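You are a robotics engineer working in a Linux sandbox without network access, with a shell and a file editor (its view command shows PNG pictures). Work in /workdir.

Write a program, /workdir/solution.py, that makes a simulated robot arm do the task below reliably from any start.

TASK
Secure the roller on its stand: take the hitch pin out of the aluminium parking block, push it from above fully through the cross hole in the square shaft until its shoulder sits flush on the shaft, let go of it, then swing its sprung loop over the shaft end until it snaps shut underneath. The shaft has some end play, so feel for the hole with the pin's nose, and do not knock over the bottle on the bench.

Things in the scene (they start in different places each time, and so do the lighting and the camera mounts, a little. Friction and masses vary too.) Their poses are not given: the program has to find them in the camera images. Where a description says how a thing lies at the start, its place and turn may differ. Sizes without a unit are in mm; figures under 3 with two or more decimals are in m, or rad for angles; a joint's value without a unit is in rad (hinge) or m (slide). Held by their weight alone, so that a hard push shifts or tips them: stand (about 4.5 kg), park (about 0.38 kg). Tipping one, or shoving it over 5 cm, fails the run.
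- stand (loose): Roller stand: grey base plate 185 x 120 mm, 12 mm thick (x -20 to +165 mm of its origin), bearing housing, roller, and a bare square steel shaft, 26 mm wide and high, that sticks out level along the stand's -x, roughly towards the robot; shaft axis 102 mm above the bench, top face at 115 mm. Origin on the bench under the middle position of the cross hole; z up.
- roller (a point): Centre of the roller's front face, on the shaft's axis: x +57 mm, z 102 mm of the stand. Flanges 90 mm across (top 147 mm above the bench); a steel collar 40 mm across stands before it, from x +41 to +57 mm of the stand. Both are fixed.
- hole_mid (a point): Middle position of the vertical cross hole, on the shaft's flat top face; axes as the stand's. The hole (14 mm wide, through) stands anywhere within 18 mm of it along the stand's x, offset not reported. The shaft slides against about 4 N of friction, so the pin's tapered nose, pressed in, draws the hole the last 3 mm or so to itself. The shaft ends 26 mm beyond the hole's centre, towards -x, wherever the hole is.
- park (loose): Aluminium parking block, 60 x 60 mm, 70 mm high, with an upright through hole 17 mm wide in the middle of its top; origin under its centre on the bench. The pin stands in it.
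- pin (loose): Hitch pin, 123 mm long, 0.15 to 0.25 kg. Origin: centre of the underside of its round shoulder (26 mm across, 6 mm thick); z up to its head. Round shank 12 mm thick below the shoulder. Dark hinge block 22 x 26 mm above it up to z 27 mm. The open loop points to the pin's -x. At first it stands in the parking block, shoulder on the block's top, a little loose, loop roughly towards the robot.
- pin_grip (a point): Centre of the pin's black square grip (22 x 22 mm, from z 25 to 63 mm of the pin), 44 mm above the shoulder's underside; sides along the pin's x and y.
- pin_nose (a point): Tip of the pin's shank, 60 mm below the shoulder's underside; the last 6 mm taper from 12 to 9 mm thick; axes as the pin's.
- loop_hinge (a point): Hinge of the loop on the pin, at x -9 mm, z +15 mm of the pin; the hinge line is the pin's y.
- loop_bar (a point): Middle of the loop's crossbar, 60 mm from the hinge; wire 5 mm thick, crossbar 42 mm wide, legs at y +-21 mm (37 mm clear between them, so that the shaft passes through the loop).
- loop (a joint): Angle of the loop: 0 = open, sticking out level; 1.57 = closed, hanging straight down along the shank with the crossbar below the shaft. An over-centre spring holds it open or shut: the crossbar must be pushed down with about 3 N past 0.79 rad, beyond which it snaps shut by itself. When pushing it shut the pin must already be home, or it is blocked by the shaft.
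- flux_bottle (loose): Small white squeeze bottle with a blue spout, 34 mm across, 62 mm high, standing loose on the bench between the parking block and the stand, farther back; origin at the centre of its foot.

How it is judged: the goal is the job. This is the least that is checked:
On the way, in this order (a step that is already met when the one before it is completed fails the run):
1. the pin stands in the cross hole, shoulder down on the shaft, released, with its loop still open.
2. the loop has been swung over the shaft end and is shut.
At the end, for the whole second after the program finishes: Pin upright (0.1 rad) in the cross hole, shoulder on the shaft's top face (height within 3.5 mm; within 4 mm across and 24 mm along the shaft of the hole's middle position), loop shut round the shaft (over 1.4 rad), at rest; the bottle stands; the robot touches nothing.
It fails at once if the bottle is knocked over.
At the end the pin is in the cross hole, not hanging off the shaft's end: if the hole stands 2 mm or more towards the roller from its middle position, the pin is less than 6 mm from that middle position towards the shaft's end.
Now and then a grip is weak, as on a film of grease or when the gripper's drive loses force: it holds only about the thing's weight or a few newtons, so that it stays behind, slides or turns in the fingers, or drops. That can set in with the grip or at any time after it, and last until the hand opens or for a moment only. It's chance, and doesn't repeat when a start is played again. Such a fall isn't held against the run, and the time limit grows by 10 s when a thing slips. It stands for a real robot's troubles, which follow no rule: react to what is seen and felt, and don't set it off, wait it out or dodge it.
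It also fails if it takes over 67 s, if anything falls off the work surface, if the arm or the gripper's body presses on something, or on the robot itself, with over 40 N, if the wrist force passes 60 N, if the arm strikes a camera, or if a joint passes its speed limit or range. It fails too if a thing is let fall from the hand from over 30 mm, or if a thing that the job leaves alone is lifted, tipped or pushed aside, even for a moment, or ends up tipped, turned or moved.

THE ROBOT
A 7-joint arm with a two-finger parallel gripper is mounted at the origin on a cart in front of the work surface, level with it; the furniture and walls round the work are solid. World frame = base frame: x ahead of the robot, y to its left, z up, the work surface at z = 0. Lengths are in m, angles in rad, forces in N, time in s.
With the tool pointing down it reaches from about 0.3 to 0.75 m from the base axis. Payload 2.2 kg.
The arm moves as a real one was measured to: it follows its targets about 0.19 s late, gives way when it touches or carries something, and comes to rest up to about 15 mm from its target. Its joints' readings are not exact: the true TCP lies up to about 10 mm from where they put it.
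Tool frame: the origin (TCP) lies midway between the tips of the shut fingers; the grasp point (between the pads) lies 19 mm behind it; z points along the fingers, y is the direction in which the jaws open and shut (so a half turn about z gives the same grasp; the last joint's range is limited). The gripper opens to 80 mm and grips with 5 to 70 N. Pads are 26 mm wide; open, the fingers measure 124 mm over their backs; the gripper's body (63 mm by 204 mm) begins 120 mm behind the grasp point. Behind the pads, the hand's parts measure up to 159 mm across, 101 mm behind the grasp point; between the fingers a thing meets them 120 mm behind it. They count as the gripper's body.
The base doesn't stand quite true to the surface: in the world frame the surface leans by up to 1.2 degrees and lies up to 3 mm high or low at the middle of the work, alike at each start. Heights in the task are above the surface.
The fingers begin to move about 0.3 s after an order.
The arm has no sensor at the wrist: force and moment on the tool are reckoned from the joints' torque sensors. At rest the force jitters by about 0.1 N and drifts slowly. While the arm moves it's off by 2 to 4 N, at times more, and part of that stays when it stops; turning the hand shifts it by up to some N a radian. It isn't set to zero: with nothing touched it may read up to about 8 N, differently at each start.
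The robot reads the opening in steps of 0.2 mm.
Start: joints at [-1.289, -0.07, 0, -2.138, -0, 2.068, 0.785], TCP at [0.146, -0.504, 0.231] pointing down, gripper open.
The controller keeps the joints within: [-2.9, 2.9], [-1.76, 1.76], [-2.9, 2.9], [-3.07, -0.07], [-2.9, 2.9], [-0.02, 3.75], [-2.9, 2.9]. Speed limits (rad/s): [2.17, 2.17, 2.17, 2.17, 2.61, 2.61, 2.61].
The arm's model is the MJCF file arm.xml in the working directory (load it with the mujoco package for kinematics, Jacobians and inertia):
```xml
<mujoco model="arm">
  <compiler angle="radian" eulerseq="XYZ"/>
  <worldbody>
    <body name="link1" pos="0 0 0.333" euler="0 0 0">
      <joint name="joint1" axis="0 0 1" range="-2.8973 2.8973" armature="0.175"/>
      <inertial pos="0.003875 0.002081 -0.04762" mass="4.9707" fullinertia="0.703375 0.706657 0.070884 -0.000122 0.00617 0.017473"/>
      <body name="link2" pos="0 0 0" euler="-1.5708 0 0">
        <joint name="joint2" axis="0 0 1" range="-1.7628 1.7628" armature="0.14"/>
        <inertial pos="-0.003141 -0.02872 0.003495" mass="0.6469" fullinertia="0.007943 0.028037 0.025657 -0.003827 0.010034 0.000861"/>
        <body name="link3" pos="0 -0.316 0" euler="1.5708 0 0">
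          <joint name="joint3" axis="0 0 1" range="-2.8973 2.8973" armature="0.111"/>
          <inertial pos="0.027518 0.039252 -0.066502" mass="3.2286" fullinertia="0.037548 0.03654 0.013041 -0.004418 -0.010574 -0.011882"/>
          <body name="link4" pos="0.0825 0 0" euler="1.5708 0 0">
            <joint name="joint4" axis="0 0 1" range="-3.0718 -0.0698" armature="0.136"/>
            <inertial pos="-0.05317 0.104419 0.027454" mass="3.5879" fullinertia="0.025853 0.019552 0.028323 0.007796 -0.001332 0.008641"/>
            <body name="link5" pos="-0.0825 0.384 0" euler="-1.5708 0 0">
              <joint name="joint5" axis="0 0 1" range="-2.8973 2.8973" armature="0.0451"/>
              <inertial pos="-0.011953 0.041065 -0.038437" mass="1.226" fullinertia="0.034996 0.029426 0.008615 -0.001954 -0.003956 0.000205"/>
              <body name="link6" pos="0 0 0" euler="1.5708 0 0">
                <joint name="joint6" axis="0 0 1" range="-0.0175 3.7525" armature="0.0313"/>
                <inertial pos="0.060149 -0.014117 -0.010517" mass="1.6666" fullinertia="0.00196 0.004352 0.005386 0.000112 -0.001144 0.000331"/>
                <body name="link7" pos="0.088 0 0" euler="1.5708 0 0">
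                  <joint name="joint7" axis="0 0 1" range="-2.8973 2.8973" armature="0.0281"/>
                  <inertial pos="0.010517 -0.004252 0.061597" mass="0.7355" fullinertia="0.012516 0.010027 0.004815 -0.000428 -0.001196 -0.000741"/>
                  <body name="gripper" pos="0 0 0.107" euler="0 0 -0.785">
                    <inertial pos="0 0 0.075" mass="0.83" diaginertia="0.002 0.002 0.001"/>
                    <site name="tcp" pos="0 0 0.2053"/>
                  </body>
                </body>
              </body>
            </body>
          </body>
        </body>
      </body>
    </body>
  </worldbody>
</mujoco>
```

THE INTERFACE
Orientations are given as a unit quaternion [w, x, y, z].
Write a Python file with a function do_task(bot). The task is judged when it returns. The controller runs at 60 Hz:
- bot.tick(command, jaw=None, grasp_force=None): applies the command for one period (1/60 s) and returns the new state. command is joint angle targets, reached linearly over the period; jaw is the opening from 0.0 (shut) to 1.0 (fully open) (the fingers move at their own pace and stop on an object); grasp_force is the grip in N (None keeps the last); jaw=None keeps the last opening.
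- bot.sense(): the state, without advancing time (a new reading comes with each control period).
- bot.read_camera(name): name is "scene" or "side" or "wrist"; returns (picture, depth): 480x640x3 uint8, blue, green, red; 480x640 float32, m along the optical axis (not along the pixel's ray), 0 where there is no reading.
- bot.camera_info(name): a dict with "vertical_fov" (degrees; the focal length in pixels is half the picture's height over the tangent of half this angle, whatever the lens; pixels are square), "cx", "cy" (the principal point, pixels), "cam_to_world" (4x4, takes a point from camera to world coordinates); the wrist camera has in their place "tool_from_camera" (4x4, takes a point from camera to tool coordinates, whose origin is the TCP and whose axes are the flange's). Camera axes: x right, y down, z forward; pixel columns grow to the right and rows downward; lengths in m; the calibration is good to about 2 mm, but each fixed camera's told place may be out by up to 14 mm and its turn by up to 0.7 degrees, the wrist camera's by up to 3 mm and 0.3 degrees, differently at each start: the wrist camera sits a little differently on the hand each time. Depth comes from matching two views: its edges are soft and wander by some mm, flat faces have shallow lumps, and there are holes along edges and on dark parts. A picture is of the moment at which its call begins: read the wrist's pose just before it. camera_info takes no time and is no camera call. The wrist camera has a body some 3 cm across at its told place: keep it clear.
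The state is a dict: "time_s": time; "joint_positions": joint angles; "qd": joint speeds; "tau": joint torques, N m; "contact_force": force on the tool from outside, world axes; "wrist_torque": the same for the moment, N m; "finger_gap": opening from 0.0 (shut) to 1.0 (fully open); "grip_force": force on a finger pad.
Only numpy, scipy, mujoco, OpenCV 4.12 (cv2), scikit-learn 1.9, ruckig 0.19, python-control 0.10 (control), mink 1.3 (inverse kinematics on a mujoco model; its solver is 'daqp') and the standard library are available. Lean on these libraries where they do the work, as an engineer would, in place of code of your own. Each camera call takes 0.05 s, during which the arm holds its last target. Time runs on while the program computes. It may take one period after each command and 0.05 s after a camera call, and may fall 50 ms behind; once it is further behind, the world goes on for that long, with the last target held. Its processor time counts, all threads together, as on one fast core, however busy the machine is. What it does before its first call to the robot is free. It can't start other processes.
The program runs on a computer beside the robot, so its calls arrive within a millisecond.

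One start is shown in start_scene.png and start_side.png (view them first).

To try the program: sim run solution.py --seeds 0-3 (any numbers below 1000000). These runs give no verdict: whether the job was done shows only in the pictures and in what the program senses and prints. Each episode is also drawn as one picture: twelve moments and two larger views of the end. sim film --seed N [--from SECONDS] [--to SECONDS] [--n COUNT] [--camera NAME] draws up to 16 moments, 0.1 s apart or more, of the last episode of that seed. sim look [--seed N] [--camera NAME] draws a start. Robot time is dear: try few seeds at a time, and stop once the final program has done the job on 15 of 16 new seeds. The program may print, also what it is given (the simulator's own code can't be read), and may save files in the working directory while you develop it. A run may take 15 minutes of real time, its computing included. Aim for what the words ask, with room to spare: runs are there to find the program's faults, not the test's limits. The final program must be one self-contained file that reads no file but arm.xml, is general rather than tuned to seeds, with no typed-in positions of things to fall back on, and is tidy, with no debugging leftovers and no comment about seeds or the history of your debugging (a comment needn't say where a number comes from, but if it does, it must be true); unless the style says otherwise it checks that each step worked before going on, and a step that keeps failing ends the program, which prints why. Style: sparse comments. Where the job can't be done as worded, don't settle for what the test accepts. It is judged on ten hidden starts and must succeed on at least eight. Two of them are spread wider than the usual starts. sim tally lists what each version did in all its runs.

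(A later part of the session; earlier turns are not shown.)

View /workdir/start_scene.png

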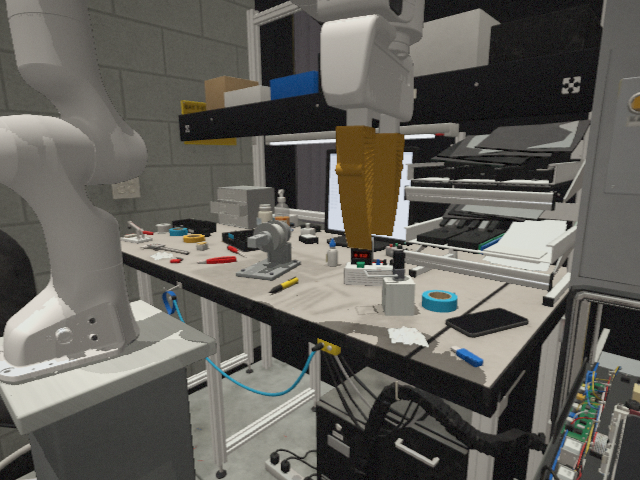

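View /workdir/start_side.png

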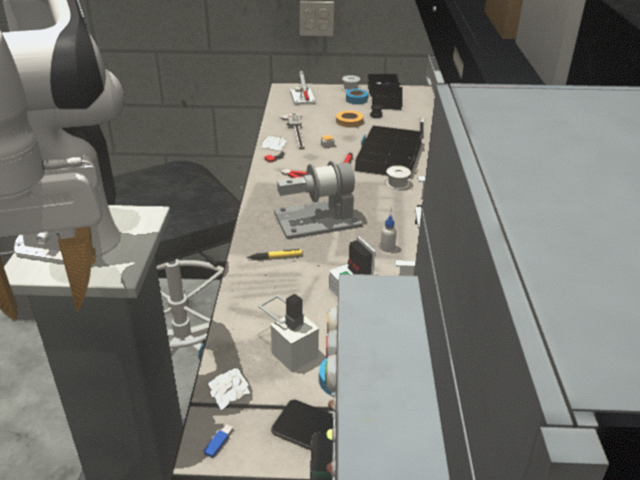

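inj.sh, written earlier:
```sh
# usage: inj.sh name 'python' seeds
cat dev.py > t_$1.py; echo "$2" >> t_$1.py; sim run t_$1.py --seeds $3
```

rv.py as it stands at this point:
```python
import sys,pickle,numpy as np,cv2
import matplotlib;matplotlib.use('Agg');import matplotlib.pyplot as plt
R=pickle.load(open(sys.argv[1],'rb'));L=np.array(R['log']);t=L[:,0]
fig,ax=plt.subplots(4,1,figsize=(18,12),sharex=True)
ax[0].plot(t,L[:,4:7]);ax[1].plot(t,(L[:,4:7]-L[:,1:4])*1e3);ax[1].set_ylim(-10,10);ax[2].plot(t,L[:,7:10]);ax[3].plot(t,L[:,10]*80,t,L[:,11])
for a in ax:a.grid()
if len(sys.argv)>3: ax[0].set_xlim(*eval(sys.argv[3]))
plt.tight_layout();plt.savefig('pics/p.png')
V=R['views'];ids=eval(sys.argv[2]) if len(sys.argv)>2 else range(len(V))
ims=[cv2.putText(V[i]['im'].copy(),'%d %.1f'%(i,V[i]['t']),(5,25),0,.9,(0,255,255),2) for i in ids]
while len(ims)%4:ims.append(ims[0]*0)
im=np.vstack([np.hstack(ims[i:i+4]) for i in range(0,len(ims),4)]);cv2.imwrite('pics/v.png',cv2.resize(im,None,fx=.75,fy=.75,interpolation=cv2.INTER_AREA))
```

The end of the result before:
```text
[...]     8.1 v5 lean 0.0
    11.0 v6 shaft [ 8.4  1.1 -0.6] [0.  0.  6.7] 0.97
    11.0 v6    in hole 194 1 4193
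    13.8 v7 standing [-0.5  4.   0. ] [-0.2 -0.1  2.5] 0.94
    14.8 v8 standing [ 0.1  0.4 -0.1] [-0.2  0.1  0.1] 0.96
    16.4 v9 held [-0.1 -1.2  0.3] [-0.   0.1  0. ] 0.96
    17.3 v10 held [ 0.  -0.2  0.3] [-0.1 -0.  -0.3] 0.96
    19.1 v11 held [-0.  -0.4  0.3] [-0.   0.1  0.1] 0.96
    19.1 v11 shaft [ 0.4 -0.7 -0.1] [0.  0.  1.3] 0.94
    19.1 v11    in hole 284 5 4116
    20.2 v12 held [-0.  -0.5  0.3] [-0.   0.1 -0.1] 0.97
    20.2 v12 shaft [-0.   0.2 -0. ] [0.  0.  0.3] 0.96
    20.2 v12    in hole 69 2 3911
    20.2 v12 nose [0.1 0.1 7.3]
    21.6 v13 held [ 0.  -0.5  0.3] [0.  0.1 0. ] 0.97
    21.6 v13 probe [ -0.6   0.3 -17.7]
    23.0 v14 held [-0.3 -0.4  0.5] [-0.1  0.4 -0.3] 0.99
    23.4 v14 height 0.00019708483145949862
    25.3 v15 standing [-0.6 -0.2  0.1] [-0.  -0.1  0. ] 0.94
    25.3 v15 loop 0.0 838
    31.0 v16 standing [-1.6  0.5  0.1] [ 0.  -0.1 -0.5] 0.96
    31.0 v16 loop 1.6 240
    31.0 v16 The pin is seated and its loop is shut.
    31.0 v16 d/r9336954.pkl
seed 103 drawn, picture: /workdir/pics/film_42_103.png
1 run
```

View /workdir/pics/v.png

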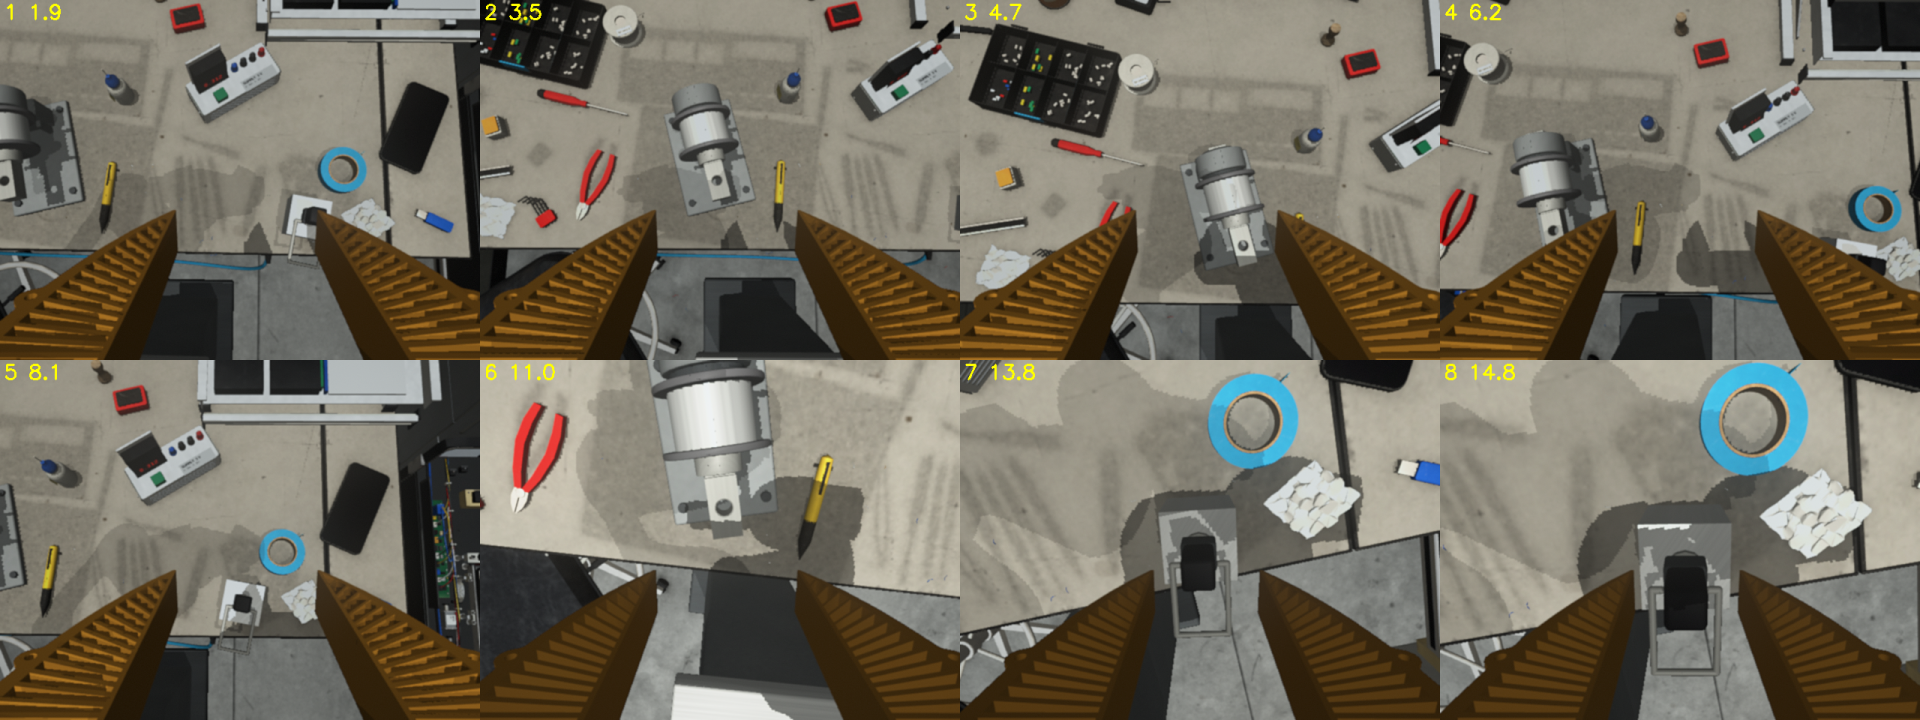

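```bash
cd /workdir; sim run solution.py --seeds 108-115 | grep -v drawn; python - <<'E'
import glob,cv2,numpy as np
I=[]
for s in range(100,116):
    f=[g for g in sorted(glob.glob(f'pics/film_*_{s}.png'))][0];im=cv2.imread(f)[675:]
    a=im[90:290,200:400];b=cv2.resize(im[70:290,800:1020],(200,200))
    I.append(cv2.putText(np.hstack([a,b]),str(s),(3,18),0,.6,(0,255,255),2))
cv2.imwrite('pics/v.png',np.vstack([np.hstack(I[i:i+4]) for i in range(0,16,4)]))
E
```

View /workdir/pics/v.png

```bash
cd /workdir; sh inj.sh drop "T=14
$(cat drop.txt)" 20-22 | grep -E "^seed|peaks|again|stand in|shift to|Stopped|seated|pkl|Error|felt"; sim tally solution.py
```

```text
seed 108: ran (25.91 s, 0.14 s of it while the program computed)
  peaks (forces smoothed over 0.04 s; joint_speed as a share of its limit): {'wrist_N': 6.82, 'joint_speed': 0.74}
  printed:
    The pin is seated and its loop is shut.
seed 109: ran (26.87 s, 0.12 s of it while the program computed)
  peaks (forces smoothed over 0.04 s; joint_speed as a share of its limit): {'wrist_N': 8.74, 'joint_speed': 0.74}
  printed:
    The pin is seated and its loop is shut.
seed 110: ran (26.48 s, 0.1 s of it while the program computed)
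  peaks (forces smoothed over 0.04 s; joint_speed as a share of its limit): {'wrist_N': 8.27, 'joint_speed': 0.74}
  printed:
    The pin is seated and its loop is shut.
seed 111: ran (26.26 s, 0.16 s of it while the program computed)
  peaks (forces smoothed over 0.04 s; joint_speed as a share of its limit): {'wrist_N': 10.16, 'joint_speed': 0.74}
  printed:
    The pin is seated and its loop is shut.
seed 112: ran (25.55 s, 0.15 s of it while the program computed)
  peaks (forces smoothed over 0.04 s; joint_speed as a share of its limit): {'wrist_N': 9.0, 'joint_speed': 0.74}
  printed:
    The pin is seated and its loop is shut.
seed 113: ran (25.17 s, 0.12 s of it while the program computed)
  peaks (forces smoothed over 0.04 s; joint_speed as a share of its limit): {'wrist_N': 9.55, 'joint_speed': 0.74}
  printed:
    The pin is seated and its loop is shut.
seed 114: ran (26.53 s, 0.08 s of it while the program computed)
  peaks (forces smoothed over 0.04 s; joint_speed as a share of its limit): {'wrist_N': 7.85, 'joint_speed': 0.74}
  printed:
    The pin is seated and its loop is shut.
seed 115: ran (26.72 s, 0.12 s of it while the program computed)
  peaks (forces smoothed over 0.04 s; joint_speed as a share of its limit): {'wrist_N': 9.58, 'joint_speed': 0.74}
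  printed:
    The pin is seated and its loop is shut.
8 run
```

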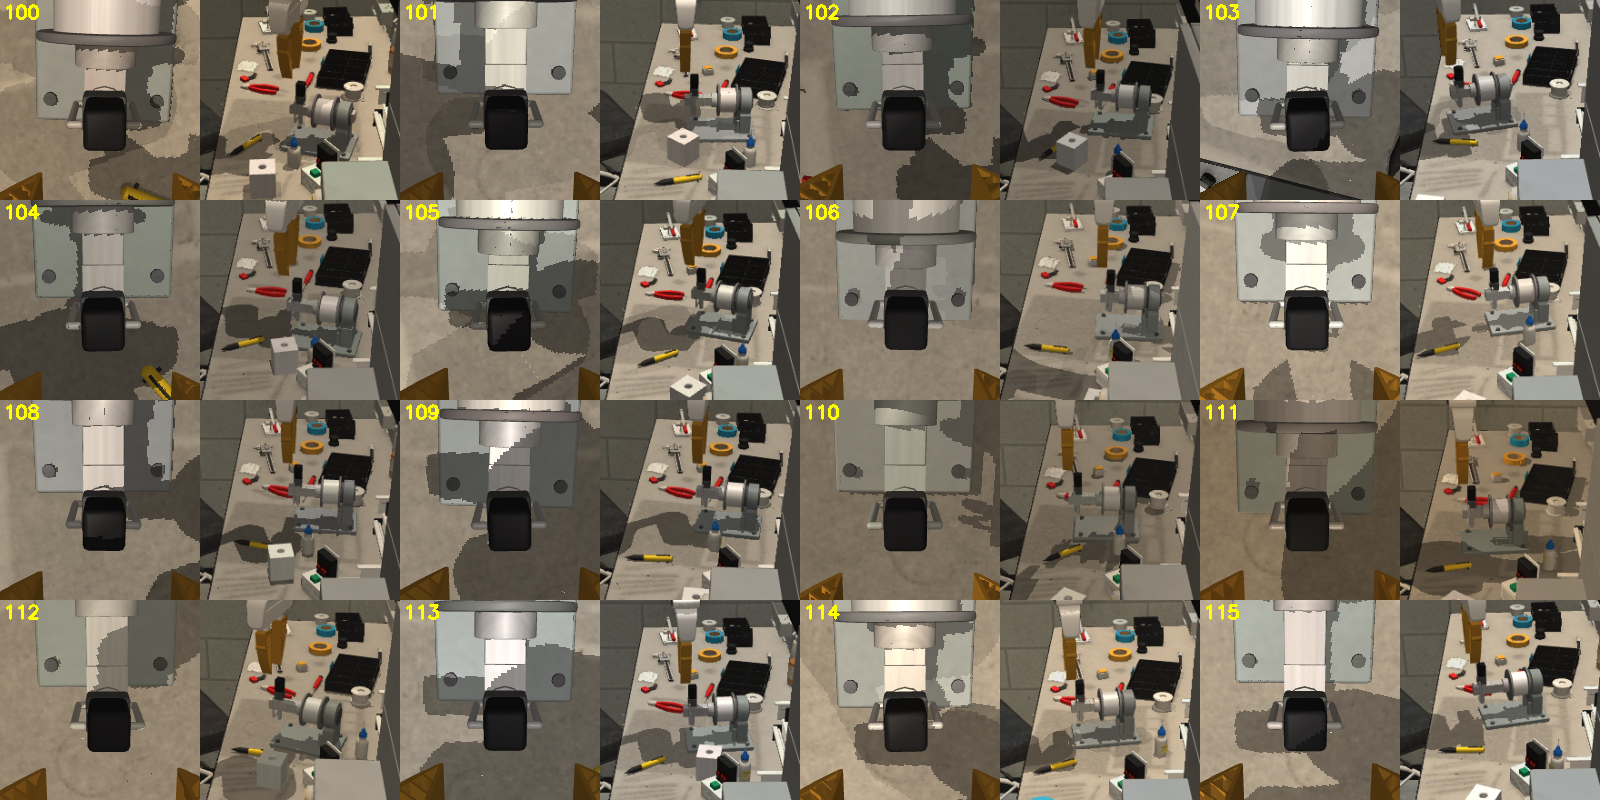

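```text
seed 20: stopped at 67.00 s: out of time (67.0 s, 3.88 s of it while the program computed)
  peaks (forces smoothed over 0.04 s; joint_speed as a share of its limit): {'wrist_N': 19.51, 'joint_speed': 0.74}
    12.1 v7 Trying again: the pin has left the fingers
    17.3 v9 shift to [ 480.  -304.4   30.8] [ -72.5 -104.6  107.6] 0
    34.4 v12 shift to [450.  235.6  16.5] [-95.3 -14.6  55.8] 0
    51.8 v15 stand in shaft [ 0.1  0.7 39.5] [-112.   -91.6  -46.4] 0.0
seed 21: ran (66.58 s, 1.05 s of it while the program computed)
  peaks (forces smoothed over 0.04 s; joint_speed as a share of its limit): {'wrist_N': 9.83, 'joint_speed': 0.74}
    11.6 v7 Trying again: the pin slid in the fingers
    19.5 v12 Trying again: the pin has left the fingers
    24.8 v14 stand in block [ 0.8  3.8 42.6] [-89.6 -73.3 -68.8] -0.9
    65.2 v32 The pin is seated and its loop is shut.
    65.2 v25 d/r9566222.pkl
seed 22: ran (19.23 s, 2.0 s of it while the program computed)
  peaks (forces smoothed over 0.04 s; joint_speed as a share of its limit): {'wrist_N': 3.67, 'joint_speed': 0.74}
    11.9 v7 Trying again: the pin has left the fingers
    16.4 v9 Stopped: the fallen pin lies where the hand can't pick it up
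    16.4 v9 d/r9495469.pkl
seed 20 drawn, picture: /workdir/pics/film_53_20.png
seed 21 drawn, picture: /workdir/pics/film_53_21.png
seed 22 drawn, picture: /workdir/pics/film_53_22.png
versions 1-2: 8 runs
version 3, cap3.py: 1 runs, on seeds 2; peak wrist force 2 N, highest fall 0 mm, largest shift of a thing to be left alone 0 mm
version 4, dev.py: 1 runs, on seeds 0; peak wrist force 6 N, highest fall 0 mm, largest shift of a thing to be left alone 0 mm
version 5, dev.py: 12 runs, on seeds 1-12; peak wrist force 10 N, highest fall 0 mm, largest shift of a thing to be left alone 0 mm
version 6, t_drop.py: 4 runs, on seeds 13-16; peak wrist force 6 N, highest fall 135 mm, largest shift of a thing to be left alone 0 mm
version 7, t_drop.py: 2 runs, on seeds 13,16; peak wrist force 6 N, highest fall 122 mm, largest shift of a thing to be left alone 41 mm
version 8, t_drop.py: 1 runs, on seeds 13; peak wrist force 4 N, highest fall 122 mm, largest shift of a thing to be left alone 165 mm
version 9, t_drop.py: 2 runs, on seeds 13,16; peak wrist force 11 N, highest fall 126 mm, largest shift of a thing to be left alone 36 mm
version 10, t_lean.py: 1 runs, on seeds 0; peak wrist force 8 N, highest fall 0 mm, largest shift of a thing to be left alone 0 mm
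version 11, t_behind.py: 1 runs, on seeds 17; peak wrist force 10 N, highest fall 18 mm, largest shift of a thing to be left alone 1 mm
version 12, solution.py as it stands: 16 runs, on seeds 100-115; peak wrist force 10 N, highest fall 0 mm, largest shift of a thing to be left alone 0 mm
version 13, dev.py: 1 runs, on seeds 103; peak wrist force 8 N, highest fall 0 mm, largest shift of a thing to be left alone 0 mm
version 14, t_drop.py: 3 runs, on seeds 20-22; peak wrist force 20 N, highest fall 122 mm, largest shift of a thing to be left alone 5 mm
```

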